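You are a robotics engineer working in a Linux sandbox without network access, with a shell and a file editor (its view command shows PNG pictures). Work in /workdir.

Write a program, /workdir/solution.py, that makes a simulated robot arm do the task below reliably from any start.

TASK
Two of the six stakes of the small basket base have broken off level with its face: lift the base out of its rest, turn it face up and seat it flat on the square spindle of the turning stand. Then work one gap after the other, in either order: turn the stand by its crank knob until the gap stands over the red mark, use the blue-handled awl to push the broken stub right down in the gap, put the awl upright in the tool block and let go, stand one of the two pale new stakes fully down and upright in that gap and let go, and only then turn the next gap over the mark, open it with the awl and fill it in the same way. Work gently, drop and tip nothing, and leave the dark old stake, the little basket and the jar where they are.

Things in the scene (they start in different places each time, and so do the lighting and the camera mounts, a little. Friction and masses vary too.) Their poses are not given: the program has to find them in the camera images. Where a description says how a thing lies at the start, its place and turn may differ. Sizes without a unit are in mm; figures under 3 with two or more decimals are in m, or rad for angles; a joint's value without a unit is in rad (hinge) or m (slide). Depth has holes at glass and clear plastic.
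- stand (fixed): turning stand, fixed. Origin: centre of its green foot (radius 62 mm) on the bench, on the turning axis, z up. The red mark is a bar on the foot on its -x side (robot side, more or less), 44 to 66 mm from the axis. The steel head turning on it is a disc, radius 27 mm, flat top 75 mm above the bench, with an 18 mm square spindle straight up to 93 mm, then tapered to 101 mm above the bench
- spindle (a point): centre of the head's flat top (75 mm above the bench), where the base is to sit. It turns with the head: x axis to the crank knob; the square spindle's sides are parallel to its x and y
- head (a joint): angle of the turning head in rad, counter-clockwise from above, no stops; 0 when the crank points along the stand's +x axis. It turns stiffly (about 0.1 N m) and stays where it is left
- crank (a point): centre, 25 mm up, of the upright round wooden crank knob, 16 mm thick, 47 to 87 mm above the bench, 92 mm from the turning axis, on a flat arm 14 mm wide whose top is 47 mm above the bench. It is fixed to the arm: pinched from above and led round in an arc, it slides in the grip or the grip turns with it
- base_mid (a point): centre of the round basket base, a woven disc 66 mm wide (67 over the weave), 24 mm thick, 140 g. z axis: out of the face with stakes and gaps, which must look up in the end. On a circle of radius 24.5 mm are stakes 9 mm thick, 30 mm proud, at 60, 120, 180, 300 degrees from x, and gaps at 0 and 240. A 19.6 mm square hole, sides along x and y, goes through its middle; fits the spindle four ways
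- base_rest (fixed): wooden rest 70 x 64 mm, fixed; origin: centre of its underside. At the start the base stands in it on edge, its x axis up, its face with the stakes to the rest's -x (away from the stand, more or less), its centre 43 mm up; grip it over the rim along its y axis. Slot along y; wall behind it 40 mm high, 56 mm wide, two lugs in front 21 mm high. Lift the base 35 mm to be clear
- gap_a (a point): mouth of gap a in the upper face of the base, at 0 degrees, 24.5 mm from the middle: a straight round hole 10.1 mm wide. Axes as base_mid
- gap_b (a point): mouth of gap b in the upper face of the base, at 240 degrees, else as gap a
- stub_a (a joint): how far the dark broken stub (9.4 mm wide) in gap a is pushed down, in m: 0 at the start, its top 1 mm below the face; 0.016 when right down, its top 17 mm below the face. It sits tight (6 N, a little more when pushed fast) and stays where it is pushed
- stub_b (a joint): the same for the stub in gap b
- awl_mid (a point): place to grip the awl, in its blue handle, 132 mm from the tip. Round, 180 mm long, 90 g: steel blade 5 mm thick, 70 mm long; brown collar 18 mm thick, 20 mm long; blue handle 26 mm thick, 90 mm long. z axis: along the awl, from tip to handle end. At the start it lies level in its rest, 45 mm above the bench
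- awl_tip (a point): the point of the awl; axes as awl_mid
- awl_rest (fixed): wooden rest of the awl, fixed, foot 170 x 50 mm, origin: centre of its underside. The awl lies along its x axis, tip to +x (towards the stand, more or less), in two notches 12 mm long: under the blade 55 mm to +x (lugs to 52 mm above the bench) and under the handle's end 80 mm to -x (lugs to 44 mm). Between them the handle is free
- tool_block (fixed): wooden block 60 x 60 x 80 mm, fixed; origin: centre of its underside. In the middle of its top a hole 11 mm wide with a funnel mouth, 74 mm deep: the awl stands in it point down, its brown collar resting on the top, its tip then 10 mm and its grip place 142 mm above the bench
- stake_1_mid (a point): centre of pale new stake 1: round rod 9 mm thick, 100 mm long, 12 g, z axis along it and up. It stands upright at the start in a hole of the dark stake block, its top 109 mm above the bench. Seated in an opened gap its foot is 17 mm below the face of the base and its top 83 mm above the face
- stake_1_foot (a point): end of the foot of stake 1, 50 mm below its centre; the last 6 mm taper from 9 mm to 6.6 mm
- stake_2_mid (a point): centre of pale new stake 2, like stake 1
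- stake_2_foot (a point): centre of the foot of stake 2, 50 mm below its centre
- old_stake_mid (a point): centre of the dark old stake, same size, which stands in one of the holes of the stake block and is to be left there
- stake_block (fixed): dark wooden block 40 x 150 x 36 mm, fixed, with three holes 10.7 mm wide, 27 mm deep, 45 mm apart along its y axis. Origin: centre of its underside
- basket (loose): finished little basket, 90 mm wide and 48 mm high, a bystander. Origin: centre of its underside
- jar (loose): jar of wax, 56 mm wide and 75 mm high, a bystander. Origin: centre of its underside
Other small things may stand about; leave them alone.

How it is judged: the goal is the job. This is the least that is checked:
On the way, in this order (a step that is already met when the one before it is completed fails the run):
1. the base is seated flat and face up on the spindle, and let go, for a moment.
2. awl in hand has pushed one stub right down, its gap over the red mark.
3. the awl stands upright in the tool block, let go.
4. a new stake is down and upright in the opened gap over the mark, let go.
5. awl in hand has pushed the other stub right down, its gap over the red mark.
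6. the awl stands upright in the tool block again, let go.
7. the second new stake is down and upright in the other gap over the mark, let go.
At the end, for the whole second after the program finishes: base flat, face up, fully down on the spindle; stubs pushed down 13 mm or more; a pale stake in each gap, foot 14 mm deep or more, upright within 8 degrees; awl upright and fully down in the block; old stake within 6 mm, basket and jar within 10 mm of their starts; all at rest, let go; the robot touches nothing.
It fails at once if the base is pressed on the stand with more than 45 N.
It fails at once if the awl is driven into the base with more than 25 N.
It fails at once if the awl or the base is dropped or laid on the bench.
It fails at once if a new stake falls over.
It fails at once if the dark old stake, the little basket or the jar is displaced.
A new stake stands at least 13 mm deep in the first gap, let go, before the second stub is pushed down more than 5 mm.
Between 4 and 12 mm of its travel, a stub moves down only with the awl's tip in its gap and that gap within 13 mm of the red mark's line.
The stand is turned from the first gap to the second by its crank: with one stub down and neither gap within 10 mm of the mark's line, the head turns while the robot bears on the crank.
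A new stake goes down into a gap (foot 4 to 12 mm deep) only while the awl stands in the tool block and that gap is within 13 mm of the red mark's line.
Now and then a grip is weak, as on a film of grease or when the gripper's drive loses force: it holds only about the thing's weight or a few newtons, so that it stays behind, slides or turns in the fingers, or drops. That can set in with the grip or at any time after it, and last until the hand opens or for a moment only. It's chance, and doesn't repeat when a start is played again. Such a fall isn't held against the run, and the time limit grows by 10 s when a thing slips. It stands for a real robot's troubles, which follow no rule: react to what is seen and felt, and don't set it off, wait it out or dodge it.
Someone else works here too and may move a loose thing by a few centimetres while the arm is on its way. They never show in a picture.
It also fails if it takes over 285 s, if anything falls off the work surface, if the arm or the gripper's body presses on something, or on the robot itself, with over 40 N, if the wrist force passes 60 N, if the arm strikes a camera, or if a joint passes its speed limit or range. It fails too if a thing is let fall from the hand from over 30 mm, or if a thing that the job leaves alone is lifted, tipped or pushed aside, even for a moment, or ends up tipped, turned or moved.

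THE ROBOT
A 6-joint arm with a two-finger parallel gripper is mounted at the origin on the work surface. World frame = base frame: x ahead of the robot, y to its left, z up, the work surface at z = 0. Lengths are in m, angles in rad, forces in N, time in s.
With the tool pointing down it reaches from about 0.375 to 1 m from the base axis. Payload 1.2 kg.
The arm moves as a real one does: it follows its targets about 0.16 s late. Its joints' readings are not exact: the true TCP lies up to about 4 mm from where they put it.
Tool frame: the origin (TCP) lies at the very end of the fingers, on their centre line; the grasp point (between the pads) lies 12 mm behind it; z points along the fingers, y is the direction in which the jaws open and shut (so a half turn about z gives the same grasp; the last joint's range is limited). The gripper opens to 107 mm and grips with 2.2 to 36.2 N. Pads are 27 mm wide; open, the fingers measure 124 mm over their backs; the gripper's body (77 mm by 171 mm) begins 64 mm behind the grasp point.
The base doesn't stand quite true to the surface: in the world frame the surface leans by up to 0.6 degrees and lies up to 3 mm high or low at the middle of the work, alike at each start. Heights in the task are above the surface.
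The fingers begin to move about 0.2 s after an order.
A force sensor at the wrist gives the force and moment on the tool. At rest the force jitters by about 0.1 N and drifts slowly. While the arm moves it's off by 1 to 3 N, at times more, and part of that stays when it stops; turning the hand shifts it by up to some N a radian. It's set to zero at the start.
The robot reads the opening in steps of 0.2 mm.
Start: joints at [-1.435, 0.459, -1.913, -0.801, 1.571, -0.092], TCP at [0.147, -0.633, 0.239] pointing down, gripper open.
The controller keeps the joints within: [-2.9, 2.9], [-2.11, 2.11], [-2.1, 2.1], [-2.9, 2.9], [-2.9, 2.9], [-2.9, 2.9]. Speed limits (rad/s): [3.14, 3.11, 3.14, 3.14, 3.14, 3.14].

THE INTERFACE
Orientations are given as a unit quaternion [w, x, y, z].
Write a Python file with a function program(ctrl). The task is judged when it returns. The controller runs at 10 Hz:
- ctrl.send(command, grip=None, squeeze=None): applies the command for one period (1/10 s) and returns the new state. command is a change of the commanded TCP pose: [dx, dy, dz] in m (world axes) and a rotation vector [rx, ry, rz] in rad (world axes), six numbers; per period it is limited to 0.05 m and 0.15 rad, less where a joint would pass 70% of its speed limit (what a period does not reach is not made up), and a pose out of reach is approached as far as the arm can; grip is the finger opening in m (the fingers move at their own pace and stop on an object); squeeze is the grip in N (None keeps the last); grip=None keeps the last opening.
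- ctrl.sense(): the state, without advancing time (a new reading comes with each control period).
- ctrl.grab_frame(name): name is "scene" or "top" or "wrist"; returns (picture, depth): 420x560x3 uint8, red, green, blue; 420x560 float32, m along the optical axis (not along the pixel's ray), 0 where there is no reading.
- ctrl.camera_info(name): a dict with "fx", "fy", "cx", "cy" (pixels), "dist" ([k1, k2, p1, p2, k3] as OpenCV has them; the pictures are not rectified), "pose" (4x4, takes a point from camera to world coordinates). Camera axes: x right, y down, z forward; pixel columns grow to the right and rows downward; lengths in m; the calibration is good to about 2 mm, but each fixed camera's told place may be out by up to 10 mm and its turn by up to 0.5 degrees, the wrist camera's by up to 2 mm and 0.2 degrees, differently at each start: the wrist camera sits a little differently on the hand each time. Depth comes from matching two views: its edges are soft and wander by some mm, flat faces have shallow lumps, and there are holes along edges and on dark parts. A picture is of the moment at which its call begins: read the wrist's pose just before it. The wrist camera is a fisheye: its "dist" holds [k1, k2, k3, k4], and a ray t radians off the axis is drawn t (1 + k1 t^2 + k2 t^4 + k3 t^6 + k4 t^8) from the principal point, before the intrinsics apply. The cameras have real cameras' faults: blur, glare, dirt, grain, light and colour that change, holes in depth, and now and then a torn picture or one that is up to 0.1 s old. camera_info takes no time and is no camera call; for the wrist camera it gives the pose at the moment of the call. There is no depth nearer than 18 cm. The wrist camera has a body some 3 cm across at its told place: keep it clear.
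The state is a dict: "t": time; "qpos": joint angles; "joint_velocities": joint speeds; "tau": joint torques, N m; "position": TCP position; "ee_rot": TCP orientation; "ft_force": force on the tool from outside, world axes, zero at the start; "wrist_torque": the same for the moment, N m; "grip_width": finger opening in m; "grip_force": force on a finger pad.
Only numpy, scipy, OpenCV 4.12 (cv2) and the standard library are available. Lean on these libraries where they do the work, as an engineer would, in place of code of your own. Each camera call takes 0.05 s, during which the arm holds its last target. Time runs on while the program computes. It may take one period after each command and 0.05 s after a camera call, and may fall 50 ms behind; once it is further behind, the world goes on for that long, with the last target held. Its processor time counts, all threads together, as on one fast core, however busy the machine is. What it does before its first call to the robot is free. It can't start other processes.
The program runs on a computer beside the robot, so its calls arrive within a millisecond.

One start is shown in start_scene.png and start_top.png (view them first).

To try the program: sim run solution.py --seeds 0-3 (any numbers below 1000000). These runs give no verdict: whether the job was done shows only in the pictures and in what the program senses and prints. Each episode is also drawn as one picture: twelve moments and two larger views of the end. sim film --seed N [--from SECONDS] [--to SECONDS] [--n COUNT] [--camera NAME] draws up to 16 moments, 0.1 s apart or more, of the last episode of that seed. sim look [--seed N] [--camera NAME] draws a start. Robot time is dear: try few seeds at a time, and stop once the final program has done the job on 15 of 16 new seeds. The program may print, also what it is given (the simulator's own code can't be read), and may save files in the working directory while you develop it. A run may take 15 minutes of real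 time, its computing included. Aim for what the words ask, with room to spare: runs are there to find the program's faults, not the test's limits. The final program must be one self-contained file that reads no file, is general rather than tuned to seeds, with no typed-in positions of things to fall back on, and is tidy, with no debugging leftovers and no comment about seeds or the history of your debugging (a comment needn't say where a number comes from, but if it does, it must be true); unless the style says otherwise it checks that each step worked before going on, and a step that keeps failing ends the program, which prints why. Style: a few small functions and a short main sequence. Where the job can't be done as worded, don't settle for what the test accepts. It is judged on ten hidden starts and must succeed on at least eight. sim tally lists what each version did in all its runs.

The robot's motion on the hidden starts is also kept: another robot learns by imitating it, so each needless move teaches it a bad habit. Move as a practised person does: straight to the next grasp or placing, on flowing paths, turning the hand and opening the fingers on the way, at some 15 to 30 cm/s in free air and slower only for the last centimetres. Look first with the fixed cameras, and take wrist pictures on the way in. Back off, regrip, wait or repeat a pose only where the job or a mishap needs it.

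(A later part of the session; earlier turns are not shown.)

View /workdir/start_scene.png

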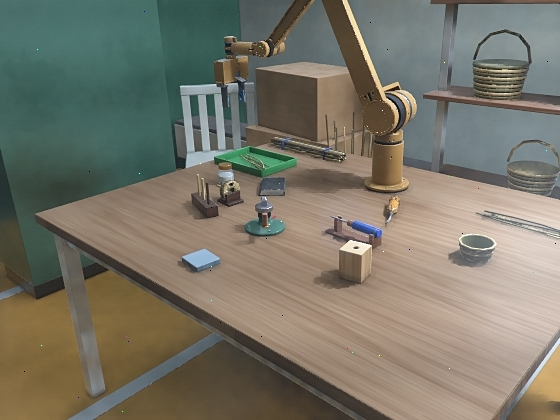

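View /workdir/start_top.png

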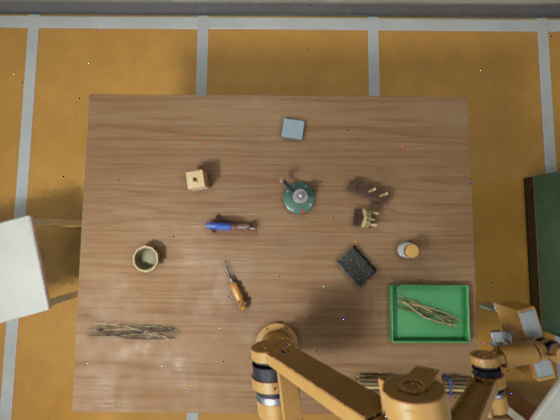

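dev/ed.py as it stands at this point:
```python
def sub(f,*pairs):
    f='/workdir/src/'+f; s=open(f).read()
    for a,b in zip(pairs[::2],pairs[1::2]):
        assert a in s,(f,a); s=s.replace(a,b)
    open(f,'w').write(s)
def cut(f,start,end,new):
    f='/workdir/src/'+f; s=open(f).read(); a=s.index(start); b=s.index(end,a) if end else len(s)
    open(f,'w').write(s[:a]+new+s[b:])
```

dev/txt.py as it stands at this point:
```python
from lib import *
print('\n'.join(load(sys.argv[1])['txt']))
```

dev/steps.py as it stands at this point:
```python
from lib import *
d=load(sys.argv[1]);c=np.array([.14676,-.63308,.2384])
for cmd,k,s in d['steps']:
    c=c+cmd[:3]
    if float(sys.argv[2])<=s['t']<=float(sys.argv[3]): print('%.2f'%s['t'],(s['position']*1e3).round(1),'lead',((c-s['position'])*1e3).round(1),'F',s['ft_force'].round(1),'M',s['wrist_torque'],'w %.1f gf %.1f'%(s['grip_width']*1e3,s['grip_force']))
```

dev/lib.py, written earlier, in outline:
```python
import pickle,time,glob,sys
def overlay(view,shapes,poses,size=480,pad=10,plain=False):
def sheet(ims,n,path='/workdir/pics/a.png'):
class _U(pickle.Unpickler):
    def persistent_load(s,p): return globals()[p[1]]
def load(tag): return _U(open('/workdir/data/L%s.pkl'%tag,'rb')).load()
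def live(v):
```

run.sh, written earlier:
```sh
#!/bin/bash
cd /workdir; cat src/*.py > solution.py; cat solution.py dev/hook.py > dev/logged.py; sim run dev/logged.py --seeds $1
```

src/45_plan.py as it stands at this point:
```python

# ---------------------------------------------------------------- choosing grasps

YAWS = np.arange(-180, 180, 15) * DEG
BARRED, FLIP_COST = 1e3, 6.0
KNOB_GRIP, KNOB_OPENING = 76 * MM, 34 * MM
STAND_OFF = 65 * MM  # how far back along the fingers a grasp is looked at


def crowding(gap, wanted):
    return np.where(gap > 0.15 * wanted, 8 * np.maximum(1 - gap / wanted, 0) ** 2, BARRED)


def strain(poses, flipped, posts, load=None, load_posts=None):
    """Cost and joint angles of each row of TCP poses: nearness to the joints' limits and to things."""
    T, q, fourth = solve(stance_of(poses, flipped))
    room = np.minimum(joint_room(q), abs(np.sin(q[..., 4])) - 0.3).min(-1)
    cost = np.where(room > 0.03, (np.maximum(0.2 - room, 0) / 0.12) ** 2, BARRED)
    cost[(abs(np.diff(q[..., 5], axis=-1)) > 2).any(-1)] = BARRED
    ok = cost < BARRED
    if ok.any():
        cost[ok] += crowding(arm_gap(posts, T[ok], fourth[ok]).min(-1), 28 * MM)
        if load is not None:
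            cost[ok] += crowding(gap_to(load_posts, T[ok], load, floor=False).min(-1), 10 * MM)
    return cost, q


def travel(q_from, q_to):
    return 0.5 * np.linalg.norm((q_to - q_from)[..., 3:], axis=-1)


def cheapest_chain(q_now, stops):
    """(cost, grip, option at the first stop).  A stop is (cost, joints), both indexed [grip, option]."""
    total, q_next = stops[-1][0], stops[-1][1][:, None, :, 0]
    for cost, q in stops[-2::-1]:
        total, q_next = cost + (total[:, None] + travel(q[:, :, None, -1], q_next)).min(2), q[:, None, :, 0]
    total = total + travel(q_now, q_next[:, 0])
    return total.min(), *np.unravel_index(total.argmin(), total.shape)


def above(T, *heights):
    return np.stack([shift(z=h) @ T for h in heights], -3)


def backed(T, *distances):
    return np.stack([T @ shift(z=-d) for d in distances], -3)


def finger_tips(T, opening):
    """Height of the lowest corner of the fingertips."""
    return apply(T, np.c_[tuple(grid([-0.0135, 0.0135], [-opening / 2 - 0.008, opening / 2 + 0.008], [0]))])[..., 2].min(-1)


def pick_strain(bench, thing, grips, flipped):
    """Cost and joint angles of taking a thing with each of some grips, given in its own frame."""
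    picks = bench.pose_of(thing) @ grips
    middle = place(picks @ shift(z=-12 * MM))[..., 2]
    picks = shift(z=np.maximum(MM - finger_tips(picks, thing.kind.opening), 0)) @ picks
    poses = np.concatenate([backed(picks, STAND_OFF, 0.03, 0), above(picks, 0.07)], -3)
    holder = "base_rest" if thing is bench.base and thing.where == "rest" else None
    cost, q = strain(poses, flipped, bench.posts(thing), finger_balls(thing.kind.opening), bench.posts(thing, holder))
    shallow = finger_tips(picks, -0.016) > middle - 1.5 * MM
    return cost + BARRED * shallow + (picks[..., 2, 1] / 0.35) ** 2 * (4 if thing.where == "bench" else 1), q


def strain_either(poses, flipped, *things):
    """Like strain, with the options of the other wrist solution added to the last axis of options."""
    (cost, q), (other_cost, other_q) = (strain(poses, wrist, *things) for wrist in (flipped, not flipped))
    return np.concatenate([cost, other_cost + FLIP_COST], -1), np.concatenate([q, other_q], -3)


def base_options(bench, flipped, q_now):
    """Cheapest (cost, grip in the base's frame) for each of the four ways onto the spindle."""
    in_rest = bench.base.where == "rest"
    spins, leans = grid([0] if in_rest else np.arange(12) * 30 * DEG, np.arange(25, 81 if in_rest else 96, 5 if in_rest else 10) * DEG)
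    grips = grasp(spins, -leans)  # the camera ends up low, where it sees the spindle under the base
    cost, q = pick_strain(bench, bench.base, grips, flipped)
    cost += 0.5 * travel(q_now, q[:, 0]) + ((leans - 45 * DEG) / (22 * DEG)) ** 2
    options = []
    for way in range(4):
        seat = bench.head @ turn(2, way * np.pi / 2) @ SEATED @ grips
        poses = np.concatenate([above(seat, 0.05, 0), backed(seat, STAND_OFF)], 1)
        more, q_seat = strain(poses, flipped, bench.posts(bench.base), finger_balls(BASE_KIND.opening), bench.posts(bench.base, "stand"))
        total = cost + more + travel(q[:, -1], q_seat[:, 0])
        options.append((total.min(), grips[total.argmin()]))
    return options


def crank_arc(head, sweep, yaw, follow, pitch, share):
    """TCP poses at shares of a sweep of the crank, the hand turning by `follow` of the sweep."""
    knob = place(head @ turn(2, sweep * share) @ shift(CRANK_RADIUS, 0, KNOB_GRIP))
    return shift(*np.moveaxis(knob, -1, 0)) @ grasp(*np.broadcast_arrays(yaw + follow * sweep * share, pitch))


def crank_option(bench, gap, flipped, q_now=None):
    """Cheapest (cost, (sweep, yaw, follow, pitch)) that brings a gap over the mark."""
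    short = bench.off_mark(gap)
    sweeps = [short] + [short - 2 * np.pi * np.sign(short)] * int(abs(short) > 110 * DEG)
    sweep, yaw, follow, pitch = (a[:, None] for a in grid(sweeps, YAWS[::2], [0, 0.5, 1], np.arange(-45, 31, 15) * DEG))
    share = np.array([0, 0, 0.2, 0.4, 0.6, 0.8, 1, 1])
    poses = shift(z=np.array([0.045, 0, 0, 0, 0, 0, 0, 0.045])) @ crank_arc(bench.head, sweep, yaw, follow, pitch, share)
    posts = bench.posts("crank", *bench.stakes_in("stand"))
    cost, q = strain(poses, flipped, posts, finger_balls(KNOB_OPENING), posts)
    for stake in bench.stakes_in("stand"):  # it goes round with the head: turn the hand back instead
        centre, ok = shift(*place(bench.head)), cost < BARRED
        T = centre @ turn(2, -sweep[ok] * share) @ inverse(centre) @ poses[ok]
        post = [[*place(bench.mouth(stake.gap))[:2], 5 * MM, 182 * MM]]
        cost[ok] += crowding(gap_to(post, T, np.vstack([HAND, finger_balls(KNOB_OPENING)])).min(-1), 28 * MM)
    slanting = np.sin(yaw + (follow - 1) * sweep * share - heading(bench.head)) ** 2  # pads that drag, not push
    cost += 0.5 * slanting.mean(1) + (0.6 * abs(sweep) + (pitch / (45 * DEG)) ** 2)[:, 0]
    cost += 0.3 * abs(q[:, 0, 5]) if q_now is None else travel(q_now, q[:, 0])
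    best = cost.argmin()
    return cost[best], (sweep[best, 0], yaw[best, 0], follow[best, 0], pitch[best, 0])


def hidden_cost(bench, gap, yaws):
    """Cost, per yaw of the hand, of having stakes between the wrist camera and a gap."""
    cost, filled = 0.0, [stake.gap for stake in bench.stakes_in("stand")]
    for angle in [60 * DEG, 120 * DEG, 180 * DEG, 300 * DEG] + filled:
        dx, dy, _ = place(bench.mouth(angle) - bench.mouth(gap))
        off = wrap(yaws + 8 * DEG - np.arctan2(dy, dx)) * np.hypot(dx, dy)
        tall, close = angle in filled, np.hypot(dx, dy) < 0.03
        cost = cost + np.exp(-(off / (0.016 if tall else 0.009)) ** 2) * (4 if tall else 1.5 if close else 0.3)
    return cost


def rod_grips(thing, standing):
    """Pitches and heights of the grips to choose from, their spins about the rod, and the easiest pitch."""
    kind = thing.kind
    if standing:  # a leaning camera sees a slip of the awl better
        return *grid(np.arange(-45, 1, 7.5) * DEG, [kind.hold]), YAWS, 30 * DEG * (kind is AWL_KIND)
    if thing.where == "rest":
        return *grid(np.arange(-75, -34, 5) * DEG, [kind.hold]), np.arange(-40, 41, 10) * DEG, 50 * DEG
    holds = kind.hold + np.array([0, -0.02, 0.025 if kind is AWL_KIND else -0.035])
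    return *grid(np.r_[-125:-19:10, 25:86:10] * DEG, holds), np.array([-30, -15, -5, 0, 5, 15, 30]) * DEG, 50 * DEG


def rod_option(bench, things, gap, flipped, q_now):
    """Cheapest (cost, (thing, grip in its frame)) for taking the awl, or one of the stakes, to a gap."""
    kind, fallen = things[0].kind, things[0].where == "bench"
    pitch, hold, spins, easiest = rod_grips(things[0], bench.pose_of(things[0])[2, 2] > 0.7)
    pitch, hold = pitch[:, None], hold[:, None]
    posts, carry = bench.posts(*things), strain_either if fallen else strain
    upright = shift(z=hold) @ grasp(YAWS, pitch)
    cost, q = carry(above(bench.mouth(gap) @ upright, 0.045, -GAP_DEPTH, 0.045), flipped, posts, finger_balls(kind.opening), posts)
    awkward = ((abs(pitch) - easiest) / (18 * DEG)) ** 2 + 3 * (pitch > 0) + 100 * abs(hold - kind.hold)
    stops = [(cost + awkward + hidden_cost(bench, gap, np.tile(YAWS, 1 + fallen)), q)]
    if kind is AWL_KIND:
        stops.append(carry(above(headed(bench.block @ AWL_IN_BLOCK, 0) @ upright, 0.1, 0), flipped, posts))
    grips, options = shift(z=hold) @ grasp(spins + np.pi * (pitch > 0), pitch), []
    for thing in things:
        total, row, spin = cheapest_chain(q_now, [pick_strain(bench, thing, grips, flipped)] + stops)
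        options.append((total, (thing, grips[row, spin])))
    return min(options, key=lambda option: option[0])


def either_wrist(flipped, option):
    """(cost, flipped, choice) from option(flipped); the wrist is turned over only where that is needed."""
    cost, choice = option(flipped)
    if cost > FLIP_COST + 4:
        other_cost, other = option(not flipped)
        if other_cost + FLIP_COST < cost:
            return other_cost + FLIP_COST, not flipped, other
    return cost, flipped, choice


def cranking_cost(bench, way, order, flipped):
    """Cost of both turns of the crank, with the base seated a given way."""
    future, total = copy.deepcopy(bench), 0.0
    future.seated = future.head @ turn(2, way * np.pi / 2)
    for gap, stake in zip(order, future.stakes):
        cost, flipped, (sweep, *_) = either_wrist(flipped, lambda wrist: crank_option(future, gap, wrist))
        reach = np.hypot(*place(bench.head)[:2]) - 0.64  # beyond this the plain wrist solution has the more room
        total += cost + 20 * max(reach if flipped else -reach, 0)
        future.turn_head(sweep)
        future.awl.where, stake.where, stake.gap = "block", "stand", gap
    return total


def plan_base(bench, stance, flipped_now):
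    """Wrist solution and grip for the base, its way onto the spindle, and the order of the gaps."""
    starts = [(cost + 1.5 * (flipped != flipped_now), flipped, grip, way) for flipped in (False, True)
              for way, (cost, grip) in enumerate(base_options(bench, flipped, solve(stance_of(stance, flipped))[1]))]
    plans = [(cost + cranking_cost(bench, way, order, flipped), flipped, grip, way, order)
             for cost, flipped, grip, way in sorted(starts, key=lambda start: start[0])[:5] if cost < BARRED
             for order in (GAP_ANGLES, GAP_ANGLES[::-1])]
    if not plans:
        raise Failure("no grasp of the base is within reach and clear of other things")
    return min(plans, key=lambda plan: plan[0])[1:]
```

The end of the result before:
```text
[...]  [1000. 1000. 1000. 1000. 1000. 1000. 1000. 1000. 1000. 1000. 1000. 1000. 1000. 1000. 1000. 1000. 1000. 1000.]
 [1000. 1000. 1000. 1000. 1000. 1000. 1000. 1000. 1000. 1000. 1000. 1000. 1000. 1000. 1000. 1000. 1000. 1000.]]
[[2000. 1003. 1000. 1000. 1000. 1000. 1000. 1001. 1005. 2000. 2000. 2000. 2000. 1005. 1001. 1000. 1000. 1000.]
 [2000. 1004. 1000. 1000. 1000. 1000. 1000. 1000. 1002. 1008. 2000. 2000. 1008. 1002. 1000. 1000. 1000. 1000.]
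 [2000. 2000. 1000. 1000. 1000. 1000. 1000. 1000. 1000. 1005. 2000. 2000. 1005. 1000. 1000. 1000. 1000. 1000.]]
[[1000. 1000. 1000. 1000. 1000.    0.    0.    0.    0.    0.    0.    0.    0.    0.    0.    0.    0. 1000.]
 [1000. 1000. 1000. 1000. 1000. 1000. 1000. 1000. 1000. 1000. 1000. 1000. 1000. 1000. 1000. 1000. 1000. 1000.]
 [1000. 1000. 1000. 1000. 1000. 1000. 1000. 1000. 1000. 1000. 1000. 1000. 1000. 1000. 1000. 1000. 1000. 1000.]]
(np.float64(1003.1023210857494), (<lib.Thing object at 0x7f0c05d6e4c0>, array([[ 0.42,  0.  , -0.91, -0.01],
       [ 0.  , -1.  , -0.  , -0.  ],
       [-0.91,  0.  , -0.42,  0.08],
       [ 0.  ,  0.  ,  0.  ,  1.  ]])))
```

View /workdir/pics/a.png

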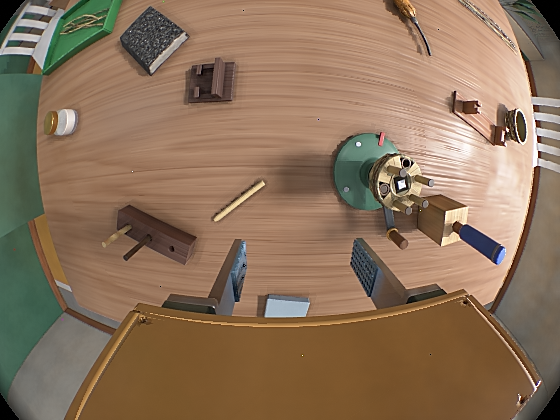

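```bash
cd /workdir/dev; export OMP_NUM_THREADS=1; python - <<'E'
from ed import *
sub('45_plan.py','''    picks = bench.pose_of(thing) @ grips
''','''    pose = bench.pose_of(thing)
    picks = shift(z=max(-(thing.body_at(pose) @ [0, 0, 1, -1]).min(), 0)) @ pose @ grips  # the bench may be seen lower than 0
''','kind.hold + np.array([0, -0.02, 0.025 if kind is AWL_KIND else -0.035])','kind.hold + np.array([0, -1, 1]) * (0.022 if kind is AWL_KIND else 0.008)')
E
python t_fall.py stake awl base; cd ..;  echo '{"405936":[[4,13,17,"grip",0.02]],"983200":[[4,24,27,"grip",0.02]]}' > dev/inject.json; dev/run.sh 9-10
```

```text
stake feasible 0.81 median 9.7 time 0.10
awl feasible 0.92 median 8.8 time 0.15
base feasible 0.97 median 0.9 time 0.04
seed 9: ran (102.02 s, 1.97 s of it while the program computed)
  peaks (forces smoothed over 0.04 s; joint_speed as a share of its limit): {'wrist_N': 14.03, 'joint_speed': 0.51}
  printed:
    40.0 fill_gap: the new stake slipped out of the fingers
    100.7 Both gaps are filled.
    [base_in_rest x2] [held x4] base:25.0/24.9(3,13N) [held x10] awl:17.4/-0.1(1,14N) [held x10] awl:68.4/68.3(3,10N) [held x19] [fallen x6] [loose x2] -:3.9/3.6(4,13N) [held x3] [held x19] [held x3] stake:37.3/- SOFT(1,0N) [held x3] stake:37.3/- SOFT(1,0N) [held x10] awl:18.7/1.2(2,15N) [held x10] awl:69.4/69.3(3,12N) [held x3] stake:16.5/16.4(1,8N)
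    LOG 983200 weak 11 21.1:7.6N/25.9 39.2:0.0N/17.4 39.7:0.0N/19.9 39.8:0.0N/19.9 39.9:0.0N/7.1 40.0:0.0N/0.9 40.1:0.0N/0.5 40.2:0.0N/0.5
seed 10: ran (87.9 s, 1.15 s of it while the program computed)
  peaks (forces smoothed over 0.04 s; joint_speed as a share of its limit): {'wrist_N': 16.89, 'joint_speed': 0.45}
  printed:
    41.4 fill_gap: the new stake slipped out of the fingers
    86.6 Both gaps are filled.
    [base_in_rest x2] [held x4] base:26.1/25.9(3,14N) [held x10] awl:17.3/-0.1(2,16N) [held x10] awl:69.5/69.5(2,12N) [fallen x6] [loose x2] -:1.9/1.7(2,14N) [held x3] stake:17.3/17.1(1,9N) [held x10] awl:18.2/0.8(1,18N) [held x10] awl:69.4/69.4(2,11N) [held x3] stake:17.4/17.3(1,11N)
    LOG 405936 weak 11 40.9:0.0N/17.4 41.0:0.0N/19.7 41.0:0.0N/19.9 41.1:0.0N/19.9 41.2:0.0N/7.1 41.4:0.0N/0.9 41.5:0.0N/0.5 41.5:0.0N/0.5
seed 9 drawn, picture: /workdir/pics/film_78_9.png
seed 10 drawn, picture: /workdir/pics/film_78_10.png
2 run
```

```bash
cd /workdir; export OMP_NUM_THREADS=1; python dev/txt.py 983200 | sed -n 20,46p; python dev/steps.py 983200 46 50; sim film --seed 9 --from 46 --to 72 --n 16 --camera wrist
```

```text
39.2   see_held [ -0.01  -0.48  -8.01 -11.04   0.42  -0.44] [0.4  0.39]
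39.2   see_stand [ 0.83  1.12 -0.05 -6.91 -0.01 -0.12 -9.14] [0.69 0.78 0.  ]
40.0 fill_gap: the new stake slipped out of the fingers
41.6   see_fallen [ -3.45  -2.86  -0.08   3.33   9.62 -15.59] [0.51 0.82]
41.6   see_fallen [-3.66 -2.98 -0.04  0.01  0.26  1.3 ] [0.51 0.8 ]
45.7   see_loose [  1.32  -0.16  -0.11 -13.37  -5.55   3.04] [0.54 0.9 ]
45.7   see_loose [  1.66  -0.76  -0.27   7.74 -15.17  19.78] [0.63 0.43]
47.3 press -:3.9/3.6(4,13N)
50.9   see_held [-0.01  0.51  0.38 -0.08  0.76 -1.25] [0.79 0.57]
50.9   see_held [-0.83  0.73  5.32 -7.56  0.97 -6.3 ] [0.76 0.93]
50.9   see_stand [ 2.88  2.92 -0.03  4.51  0.08 -0.07  8.63] [0.65 0.77 0.  ]
51.8   see_held [ 0.01  0.13  0.6  -0.69  1.15 -1.63] [0.76 0.12]
51.8   see_held [-1.23  0.76  4.74  3.37  0.02 -0.48] [0.88 0.77]
51.8   see_stand [ 0.61  0.19 -0.01  2.93  0.05 -0.06 -3.58] [0.65 0.8  0.  ]
53.0   see_held [-0.01  0.07 -0.   -0.08  0.8  -1.06] [0.69 0.89]
53.0   see_held [-0.53  0.08  0.04 -3.83  0.52 -2.78] [0.68 0.89]
53.0   see_stand [-0.4   0.02 -0.08 -2.21  0.04 -0.04  1.53] [0.66 0.79 0.  ]
57.5 press stake:37.3/- SOFT(1,0N)
60.9   see_held [ 0.02 -0.    0.51 -0.89  0.93 -1.22] [0.7  0.71]
60.9   see_held [ -0.08   0.11   9.97 -17.1    0.48  -2.58] [0.66 0.63]
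60.9   see_stand [ 0.13 -0.18 -0.08  2.54 -0.02 -0.15  3.8 ] [0.66 0.8  0.  ]
65.3 press stake:37.3/- SOFT(1,0N)
71.5   see_stand [-1.49 -2.48  0.2  -4.39 -0.08 -0.06 -0.99] [0.56 0.69 0.  ]
77.6   see_awl_in_block [ -0.28   1.16   0.05 -11.53  -2.13  -1.16   1.94  -3.53] [0.8  0.   0.92 0.78]
80.8   see_held [-0.09  1.89  0.5   2.86  2.62 -1.54] [0.94 0.81 0.59]
80.8   see_held [  0.01   1.93   0.63 -61.4    1.85  -5.  ] [0.94 0.81 0.61]
80.8   see_stand [ -3.86  -1.15  -0.03 -32.18   0.05   0.14   5.22] [0.69 0.77 0.  ]
46.06 [ 495.5 -116.8   41.2] lead [ 4.9  3.3 -2.8] F [-1.  0. -0.] M [-0.19  0.34  0.  ] w 24.0 gf 0.0
46.16 [ 498.9 -115.    39.8] lead [ 7.2  4.8 -5.4] F [-1.1  0.3  0.1] M [-0.18  0.35  0.01] w 24.0 gf 0.0
46.26 [ 504.  -112.1   36.6] lead [ 9.3  5.9 -8.4] F [-1.5  1.4  0.6] M [-0.18  0.34  0.  ] w 24.0 gf 0.0
46.36 [ 510.3 -108.3   31.2] lead [  9.2   5.6 -11.3] F [-0.4 -0.1  0.5] M [-0.16  0.33  0.01] w 24.0 gf 0.0
46.46 [ 516.5 -104.5   23.9] lead [  7.4   4.2 -10.8] F [-1.3  0.  -0.2] M [-0.17  0.33 -0.  ] w 24.0 gf 0.0
46.56 [ 521.3 -101.4   16.5] lead [ 5.5  2.7 -7.9] F [-0.4  1.2 -0.1] M [-0.17  0.34 -0.  ] w 24.0 gf 0.0
46.66 [524.7 -99.4  10.9] lead [ 3.5  1.5 -4.5] F [-1.   0.4 -0.3] M [-0.18  0.34  0.  ] w 24.0 gf 0.0
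46.76 [526.9 -98.4   7.6] lead [ 1.4  0.5 -2.5] F [-0.5  0.5  0.1] M [-0.17  0.34  0.  ] w 24.0 gf 0.0
46.86 [527.8 -98.1   6. ] lead [ 0.4  0.2 -2.1] F [-0.9  0.2 -0.2] M [-0.17  0.33  0.  ] w 24.0 gf 0.0
46.96 [528.2 -98.2   4.9] lead [ 0.1  0.3 -2.2] F [-0.4  0.7  0.2] M [-0.17  0.34 -0.  ] w 24.0 gf 0.0
47.06 [528.3 -98.3   3.7] lead [-0.   0.4 -2.2] F [-0.8  0.2 -0.1] M [-0.17  0.34  0.  ] w 24.0 gf 0.0
47.16 [528.3 -98.2   2.7] lead [-0.1  0.3 -2.5] F [-1.2 -1.3  7.2] M [ 0.   -0.14 -0.1 ] w 24.0 gf 3.6
47.26 [528.4 -98.1   2.5] lead [-0.1  0.1 -1.4] F [-3.3 -3.4 12.7] M [ 0.06 -0.32 -0.15] w 24.0 gf 6.4
47.36 [528.4 -98.1   2.5] lead [-0.  -0.   0.7] F [-3.5 -3.  12.6] M [ 0.03 -0.28 -0.15] w 24.0 gf 6.2
47.46 [528.4 -98.1   2.7] lead [-0.   0.   0.5] F [-2.3 -1.7  6.8] M [-0.05  0.06 -0.05] w 24.0 gf 3.4
47.56 [528.4 -98.2   2.8] lead [0.  0.1 0.4] F [-1.9 -1.4  5. ] M [-0.12  0.15 -0.05] w 24.0 gf 2.4
47.66 [528.2 -97.7   3. ] lead [ 0.1 -0.4  0.2] F [-1.5  1.4  1.6] M [0.12 0.33 0.15] w 11.0 gf 0.7
47.76 [528.2 -97.8   2.9] lead [ 0.1 -0.3  0.2] F [-1.2  1.6  2. ] M [0.11 0.24 0.11] w 7.1 gf 12.1
47.86 [528.2 -97.8   2.9] lead [ 0.1 -0.3  0.2] F [-1.4  1.3  1.8] M [0.14 0.25 0.14] w 7.1 gf 12.1
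47.96 [528.3 -98.1   3. ] lead [ 0.1 -0.1  3.3] F [-0.8  1.   0.6] M [-0.05  0.33  0.07] w 7.1 gf 12.0
48.06 [528.6 -98.4   4.7] lead [-0.1  0.1  7.8] F [-0.6  1.  -0.1] M [-0.19  0.37 -0.  ] w 7.1 gf 12.0
48.16 [528.7 -98.5   9.7] lead [-0.1  0.1 12.2] F [-0.2  1.2 -0.6] M [-0.19  0.36 -0.  ] w 7.1 gf 12.0
48.26 [528.7 -98.6  17.9] lead [-0.1 -0.  16.5] F [-0.5  0.7 -0. ] M [-0.19  0.36 -0.  ] w 7.1 gf 12.0
48.36 [528.8 -98.8  29. ] lead [-0.4  0.7 17.2] F [-0.4  0.1 -0.8] M [-0.17  0.35 -0.  ] w 7.1 gf 12.0
48.46 [528.7 -99.1  40.7] lead [-1.2  3.1 15.8] F [-0.6 -0.1 -0.7] M [-0.19  0.35 -0.01] w 7.1 gf 12.0
48.56 [528.1 -97.9  51.5] lead [-1.9  5.1 14.1] F [-0.5 -0.2 -0.5] M [-0.18  0.34 -0.02] w 7.1 gf 12.0
48.66 [526.9 -95.2  61.1] lead [-2.6  7.  12.2] F [0.2 0.9 0.4] M [-0.18  0.33 -0.02] w 7.1 gf 12.0
48.76 [525.1 -91.1  69.6] lead [-2.6  7.9 10.9] F [-1.7 -0.4 -1.3] M [-0.15  0.34 -0.  ] w 7.1 gf 12.0
48.86 [523.4 -86.3  77.4] lead [-2.4  7.9 10.3] F [-0.2  0.5 -1.6] M [-0.11  0.34 -0.01] w 7.1 gf 12.0
48.96 [521.9 -81.2  84.9] lead [-1.8  7.7 10.2] F [-0.5  0.1 -0.2] M [-0.08  0.35 -0.  ] w 7.1 gf 12.0
49.06 [520.7 -76.4  92.2] lead [-1.   7.4 10.1] F [ 0.1 -0.4  0.4] M [-0.06  0.35 -0.  ] w 7.1 gf 12.0
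49.16 [520.  -71.6  99.5] lead [-0.   7.2 10.2] F [-0.5  0.6 -0.8] M [-0.04  0.36 -0.  ] w 7.1 gf 12.0
49.26 [520.  -67.1 106.9] lead [ 1.1  7.  10.2] F [-1.   0.2  0.9] M [-0.01  0.37 -0.01] w 7.1 gf 12.0
49.36 [520.7 -62.7 114.3] lead [ 2.4  6.9 10.3] F [-2.  -0.4  0.1] M [ 0.01  0.37 -0.02] w 7.1 gf 12.0
49.46 [522.3 -58.3 121.8] lead [ 3.8  6.8 10.4] F [-1.7  0.5 -0.3] M [ 0.05  0.38 -0.01] w 7.1 gf 12.0
49.56 [524.8 -54.1 129.3] lead [ 5.3  6.7 10.5] F [-1.  -0.6 -0.3] M [ 0.07  0.39 -0.02] w 7.1 gf 12.0
49.66 [528.2 -49.9 136.9] lead [ 6.9  6.7 10.7] F [-0.6 -0.3 -1.5] M [ 0.08  0.38 -0.02] w 7.1 gf 12.0
49.76 [532.1 -45.7 144.3] lead [ 9.1  6.6 11.1] F [-1.7 -0.3 -0.2] M [ 0.12  0.41 -0.02] w 7.1 gf 12.0
49.86 [537.5 -41.5 152.1] lead [10.8  6.7 11.3] F [-1.4 -0.5 -0.2] M [ 0.14  0.41 -0.01] w 7.1 gf 12.0
49.96 [544.2 -37.4 160. ] lead [12.3  6.9 11.5] F [-0.4 -0.2 -1.1] M [ 0.16  0.42 -0.01] w 7.1 gf 12.0
picture: /workdir/pics/part_0_9.png
```

View /workdir/pics/part_0_9.png

```bash
cd /workdir; export OMP_NUM_THREADS=1; python dev/steps.py 983200 54 69 | cut -c1-125 | awk 'NR%2'; cd dev; python - <<'E'
from lib import *
d=load('983200'); ims=[]
for i,(v,sh,p,x,s,t) in enumerate(d['fits']):
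    if 45<t<54 and len(sh)==2:
        for plain in (0,1): ims.append(overlay(v,sh,p,480,plain=plain))
sheet(ims,4)
E
```

View /workdir/pics/a.png

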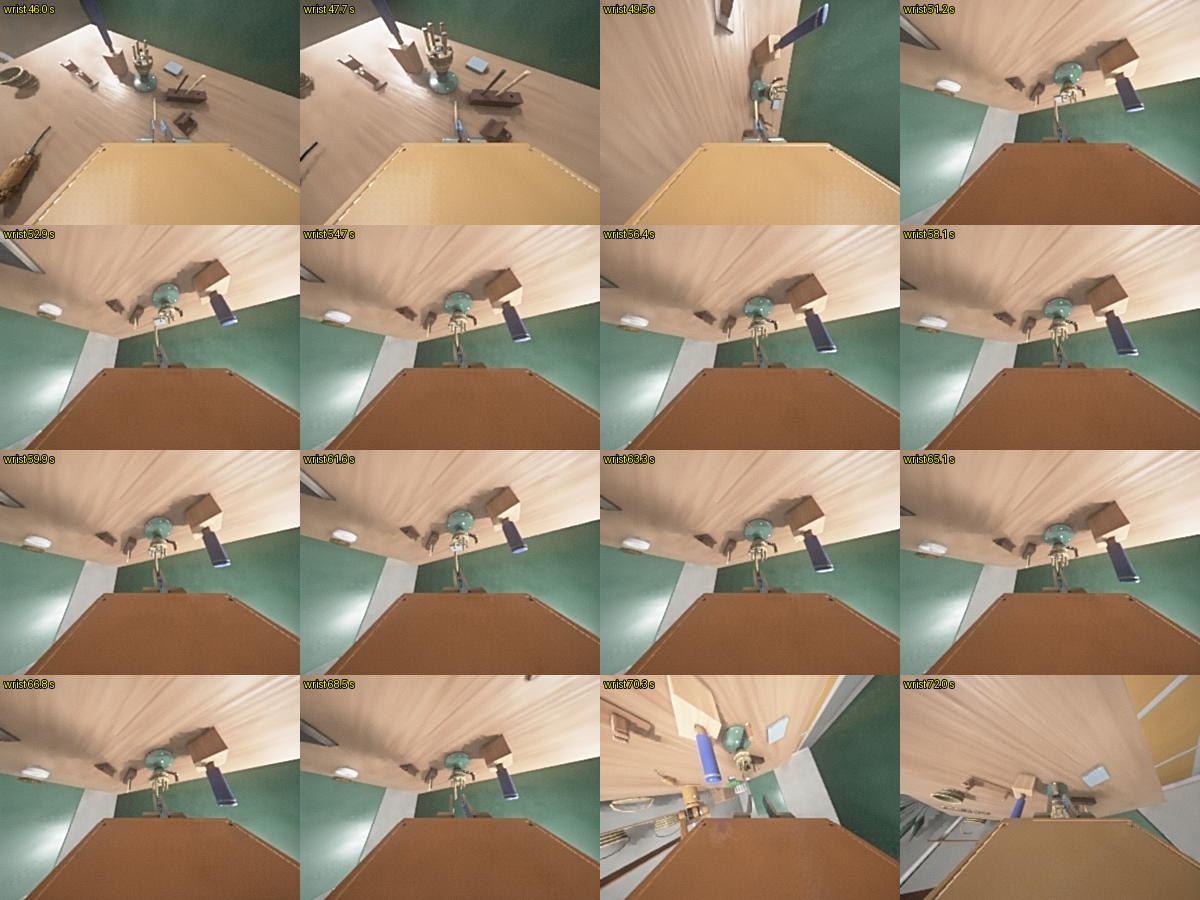

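```text
54.08 [626.2  23.4 215.6] lead [-0.1  0.4 -5. ] F [-0.7 -0.7 -0.5] M [0.29 0.48 0.  ] w 7.1 gf 12.0
54.27 [626.3  23.5 207. ] lead [-0.3  0.5 -8.5] F [-1.1  0.  -1.2] M [ 0.27  0.45 -0.02] w 7.1 gf 12.0
54.48 [626.   23.7 197.3] lead [ 0.   0.3 -3.3] F [-0.8 -0.5 -0.3] M [ 0.29  0.47 -0.01] w 7.1 gf 12.0
54.67 [626.1  23.9 193.8] lead [-0.1  0.2 -2.1] F [-0.7  0.  -0.6] M [ 0.29  0.46 -0.  ] w 7.1 gf 12.0
54.88 [626.1  23.9 191.4] lead [-0.1  0.2 -2.1] F [-1.2 -0.4 -0.4] M [ 0.29  0.46 -0.01] w 7.1 gf 12.0
55.08 [626.   24.  188.8] lead [-0.   0.2 -2.1] F [-1.2 -0.5 -0.4] M [ 0.28  0.47 -0.02] w 7.1 gf 12.0
55.27 [626.   24.  185.9] lead [-0.1  0.2 -3.5] F [-0.3 -0.2 -0.8] M [ 0.28  0.46 -0.01] w 7.1 gf 12.0
55.48 [626.   24.1 180.8] lead [-0.   0.2 -3.4] F [-1.2 -0.2 -0.5] M [ 0.29  0.47 -0.01] w 7.1 gf 12.0
55.67 [625.9  24.2 176.9] lead [ 0.   0.2 -1.9] F [-1.   0.2 -0.6] M [ 0.28  0.47 -0.01] w 7.1 gf 12.0
55.88 [626.   24.2 174.6] lead [-0.   0.2 -2. ] F [-0.8 -0.7 -0.5] M [ 0.28  0.46 -0.01] w 7.1 gf 12.0
56.08 [625.9  24.2 172.1] lead [-0.   0.2 -1.9] F [-0.8 -0.3 -0.5] M [ 0.28  0.46 -0.02] w 7.1 gf 12.0
56.27 [625.9  24.2 169.7] lead [ 0.   0.2 -1.9] F [-1.3 -0.5 -0.4] M [ 0.28  0.48 -0.01] w 7.1 gf 12.0
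56.48 [625.9  24.3 167.3] lead [ 0.   0.2 -1.9] F [-1.2 -0.6 -0.9] M [ 0.26  0.47 -0.03] w 7.1 gf 12.0
56.67 [625.9  24.3 164.9] lead [-0.   0.2 -1.9] F [-1.3 -0.5 -0.3] M [ 0.27  0.48 -0.03] w 7.1 gf 12.0
56.88 [625.9  24.4 162.5] lead [-0.   0.2 -1.9] F [-1.2 -0.5 -0.6] M [ 0.26  0.48 -0.03] w 7.1 gf 12.0
57.08 [625.9  24.4 160.1] lead [-0.   0.2 -1.9] F [-1.6 -0.4  0.1] M [ 0.25  0.48 -0.04] w 7.1 gf 12.0
57.27 [625.9  24.4 157.7] lead [-0.   0.2 -1.9] F [-1.2 -0.5 -0.4] M [ 0.25  0.48 -0.03] w 7.1 gf 12.0
57.48 [625.9  24.5 155.3] lead [-0.   0.2 -1.9] F [-1.4 -0.7  0. ] M [ 0.25  0.49 -0.05] w 7.1 gf 12.0
57.67 [625.7  24.4 154.3] lead [0.2 0.1 3.3] F [-1.3 -0.7  0. ] M [ 0.24  0.4  -0.01] w 7.1 gf 12.0
57.88 [625.6  24.5 158. ] lead [ 0.3 -0.1  3.8] F [-0.9  0.1 -0.1] M [ 0.27  0.47 -0.03] w 7.1 gf 12.0
58.08 [625.8  24.6 161.6] lead [-0.7 -0.3  0.2] F [-1.2 -0.5 -0.9] M [ 0.27  0.5  -0.04] w 7.1 gf 12.0
58.27 [624.8  24.4 162. ] lead [-1.3 -0.3 -0.2] F [-1.1  0.  -0.9] M [ 0.27  0.46 -0.01] w 7.1 gf 12.0
58.48 [623.2  24.  162. ] lead [-1.3 -0.2 -0.2] F [-0.7 -0.5 -0.2] M [0.29 0.44 0.01] w 7.1 gf 12.0
58.67 [621.7  23.7 162. ] lead [-0.5 -0.  -0.2] F [-0.6 -0.3 -0.7] M [0.3  0.42 0.03] w 7.1 gf 12.0
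58.88 [621.3  23.6 162. ] lead [ 0.3  0.2 -0.2] F [-0.5 -0.1 -0.5] M [0.32 0.41 0.03] w 7.1 gf 12.0
59.08 [621.8  23.6 162.4] lead [ 1.7  0.4 -0.6] F [-0.6 -0.4 -0.3] M [ 0.28  0.44 -0.  ] w 7.1 gf 12.0
59.27 [624.1  23.9 162.3] lead [ 1.4  0.4 -0.5] F [-1.2 -0.4 -0.7] M [ 0.27  0.47 -0.03] w 7.1 gf 12.0
59.48 [625.5  24.  162. ] lead [0.4 0.4 3. ] F [-0.8 -0.4 -0.7] M [ 0.26  0.5  -0.04] w 7.1 gf 12.0
59.67 [625.6  24.  167.8] lead [ 0.4  0.1 13.2] F [-0.9 -0.2 -1.4] M [ 0.29  0.49 -0.02] w 7.1 gf 12.0
59.88 [626.  24. 188.] lead [ 0.  -0.3 18.4] F [-0.9 -0.3 -0.7] M [ 0.29  0.47 -0.01] w 7.1 gf 12.0
60.08 [626.2  23.7 213.9] lead [-0.7 -1.3 22. ] F [-0.9  0.8 -0.8] M [ 0.29  0.47 -0.  ] w 7.1 gf 12.0
60.27 [624.1  19.6 244.7] lead [-5.5 -8.9 17.6] F [-0.9 -0.1  0. ] M [0.28 0.43 0.01] w 7.1 gf 12.0
60.48 [616.5   6.4 260.7] lead [ -6.9 -10.5  -8.5] F [-1.  -0.5  0.1] M [ 0.26  0.42 -0.02] w 7.1 gf 12.0
60.67 [608.9  -5.7 246. ] lead [ -1.9  -2.7 -13.4] F [-1.3 -0.3 -0.1] M [ 0.27  0.48 -0.03] w 7.1 gf 12.0
60.88 [606.9  -8.4 233. ] lead [ 0.1 -0.  -0.3] F [-1.1 -0.4 -0.3] M [ 0.28  0.48 -0.  ] w 7.1 gf 12.0
61.23 [607.7  -7.5 232.9] lead [ 3.1  5.4 -0.4] F [-0.7 -0.3 -0.3] M [ 0.26  0.47 -0.03] w 7.1 gf 12.0
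61.42 [613.1   1.1 232.8] lead [ 6.3 10.9 -1.4] F [-0.6 -0.3 -0.7] M [ 0.28  0.46 -0.02] w 7.1 gf 12.0
61.62 [621.2  14.8 229.2] lead [ 3.9  6.8 -6.6] F [-0.6 -1.  -0.4] M [ 0.29  0.45 -0.  ] w 7.1 gf 12.0
61.83 [625.1  22.2 219.3] lead [ 0.9  1.2 -7.1] F [-0.8 -0.5 -0.5] M [ 0.31  0.47 -0.  ] w 7.1 gf 12.0
62.02 [626.2  23.1 211.1] lead [-0.2  0.4 -9. ] F [-1.3 -0.2  0.1] M [ 0.28  0.45 -0.01] w 7.1 gf 12.0
62.23 [626.   23.3 200.4] lead [-0.   0.4 -5.6] F [-1.3 -0.4 -0.5] M [ 0.29  0.47 -0.  ] w 7.1 gf 12.0
62.42 [625.9  23.4 194.3] lead [-0.   0.3 -2.3] F [-1.  -0.5 -0.6] M [ 0.28  0.47 -0.01] w 7.1 gf 12.0
62.62 [626.   23.6 191.7] lead [-0.1  0.2 -2.1] F [-0.9 -0.3 -0.6] M [ 0.27  0.46 -0.01] w 7.1 gf 12.0
62.83 [626.   23.6 189.2] lead [-0.1  0.2 -2. ] F [-1.  -0.4 -0.3] M [ 0.28  0.46 -0.02] w 7.1 gf 12.0
63.02 [626.   23.7 186.6] lead [-0.   0.2 -2.6] F [-1.1 -0.1 -0.7] M [ 0.28  0.47 -0.01] w 7.1 gf 12.0
63.23 [626.   23.7 182.7] lead [-0.1  0.2 -4.4] F [-1.2 -0.4 -0.4] M [ 0.28  0.47 -0.02] w 7.1 gf 12.0
63.42 [625.8  23.8 177.5] lead [ 0.   0.2 -2.2] F [-1.2 -0.3 -0.6] M [ 0.28  0.46 -0.01] w 7.1 gf 12.0
63.62 [625.9  23.8 174.8] lead [-0.   0.2 -1.9] F [-0.8 -0.4 -0.5] M [ 0.28  0.46 -0.01] w 7.1 gf 12.0
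63.83 [625.9  23.9 172.5] lead [-0.1  0.2 -2. ] F [-1.1 -0.4 -0.5] M [ 0.28  0.47 -0.01] w 7.1 gf 12.0
64.03 [626.1  23.8 170.4] lead [-0.3  0.3 -2.3] F [-1.2 -0.2 -0.7] M [ 0.25  0.48 -0.04] w 7.1 gf 12.0
64.22 [625.7  23.9 167.5] lead [ 0.1  0.2 -1.8] F [-1.4 -0.5 -0.2] M [ 0.26  0.48 -0.03] w 7.1 gf 12.0
64.42 [625.8  23.9 165.2] lead [ 0.   0.2 -1.8] F [-1.3 -0.7 -0. ] M [ 0.25  0.48 -0.05] w 7.1 gf 12.0
64.62 [625.8  24.  162.8] lead [ 0.   0.2 -1.9] F [-1.1 -0.8 -0.4] M [ 0.24  0.48 -0.04] w 7.1 gf 12.0
64.83 [625.8  24.  160.4] lead [-0.   0.2 -1.9] F [-1.1 -0.6 -0.1] M [ 0.23  0.5  -0.06] w 7.1 gf 12.0
65.03 [625.8  24.1 158. ] lead [-0.   0.1 -1.9] F [-1.4 -0.7 -0. ] M [ 0.24  0.49 -0.05] w 7.1 gf 12.0
65.22 [625.8  24.1 155.6] lead [-0.   0.1 -1.9] F [-1.  -0.6 -0.2] M [ 0.24  0.48 -0.05] w 7.1 gf 12.0
65.42 [626.2  24.  154.1] lead [-0.4  0.2  0.5] F [-1.2 -0.9  5. ] M [-0.17 -0.21 -0.07] w 7.1 gf 12.0
65.62 [625.2  24.3 154.6] lead [ 0.6 -0.2  4.2] F [-0.8 -0.3 -0.7] M [ 0.28  0.47 -0.01] w 7.1 gf 12.0
65.83 [625.5  24.3 159.1] lead [ 0.3 -0.2  1.8] F [-1.3 -0.7 -1. ] M [ 0.25  0.49 -0.04] w 7.1 gf 12.0
66.03 [625.6  24.3 161. ] lead [-1.4 -0.4 -0.1] F [-1.1 -0.4 -0.7] M [ 0.28  0.46 -0.01] w 7.1 gf 12.0
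66.22 [624.   23.8 161. ] lead [-1.3 -0.2 -0.1] F [-0.9 -0.4 -0.5] M [ 0.28  0.46 -0.01] w 7.1 gf 12.0
66.42 [622.4  23.5 161. ] lead [-1.3 -0.2 -0.1] F [-1.  -0.1 -0.7] M [0.31 0.43 0.03] w 7.1 gf 12.0
66.62 [621.3  23.3 161.1] lead [-0.2  0.1 -0.2] F [-0.4 -0.1 -0.6] M [0.33 0.42 0.03] w 7.1 gf 12.0
66.83 [621.3  23.3 161.1] lead [ 1.2  0.3 -0.2] F [-0.7 -0.2 -0.8] M [0.31 0.44 0.02] w 7.1 gf 12.0
67.03 [623.2  23.5 161.5] lead [ 1.7  0.5 -1.5] F [-1.  -0.3 -0.4] M [ 0.28  0.45 -0.01] w 7.1 gf 12.0
67.22 [625.   23.6 159.5] lead [ 0.8  0.6 -2.3] F [-1.  -0.2 -0.3] M [ 0.26  0.47 -0.03] w 7.1 gf 12.0
67.42 [625.8  23.6 156.6] lead [ 0.1  0.6 -1.8] F [-1.2 -0.3 -0.4] M [ 0.24  0.48 -0.05] w 7.1 gf 12.0
67.62 [626.1  23.8 155. ] lead [ 0.1 -0.1  0.6] F [-1.3 -0.4 -0.8] M [ 0.27  0.49 -0.04] w 7.1 gf 12.0
67.83 [625.9  23.8 155. ] lead [ 0.3 -0.1  0.7] F [-1.  -0.3 -0.3] M [ 0.27  0.44 -0.01] w 19.0 gf 0.0
68.03 [625.9  23.8 155.3] lead [-2.   1.1  2.4] F [-0.8  0.2 -0.2] M [ 0.27  0.45 -0.01] w 23.8 gf 0.0
68.22 [621.3  26.  159.8] lead [-8.4  5.1  7.6] F [-0.9 -0.5 -0.5] M [ 0.28  0.45 -0.01] w 24.0 gf 0.0
68.42 [608.1  33.7 171.9] lead [-12.7   7.3  11.1] F [-0.7 -0.4  0. ] M [ 0.28  0.44 -0.01] w 24.0 gf 0.0
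68.62 [593.3  42.7 190.8] lead [-5.8  5.6 20.9] F [-0.8 -1.1 -0.3] M [ 0.3   0.47 -0.  ] w 24.0 gf 0.0
68.83 [589.9  48.6 222.7] lead [ 5.3  3.7 27.6] F [-0.4 -0.2 -0.7] M [ 0.31  0.48 -0.03] w 24.0 gf 0.0
```

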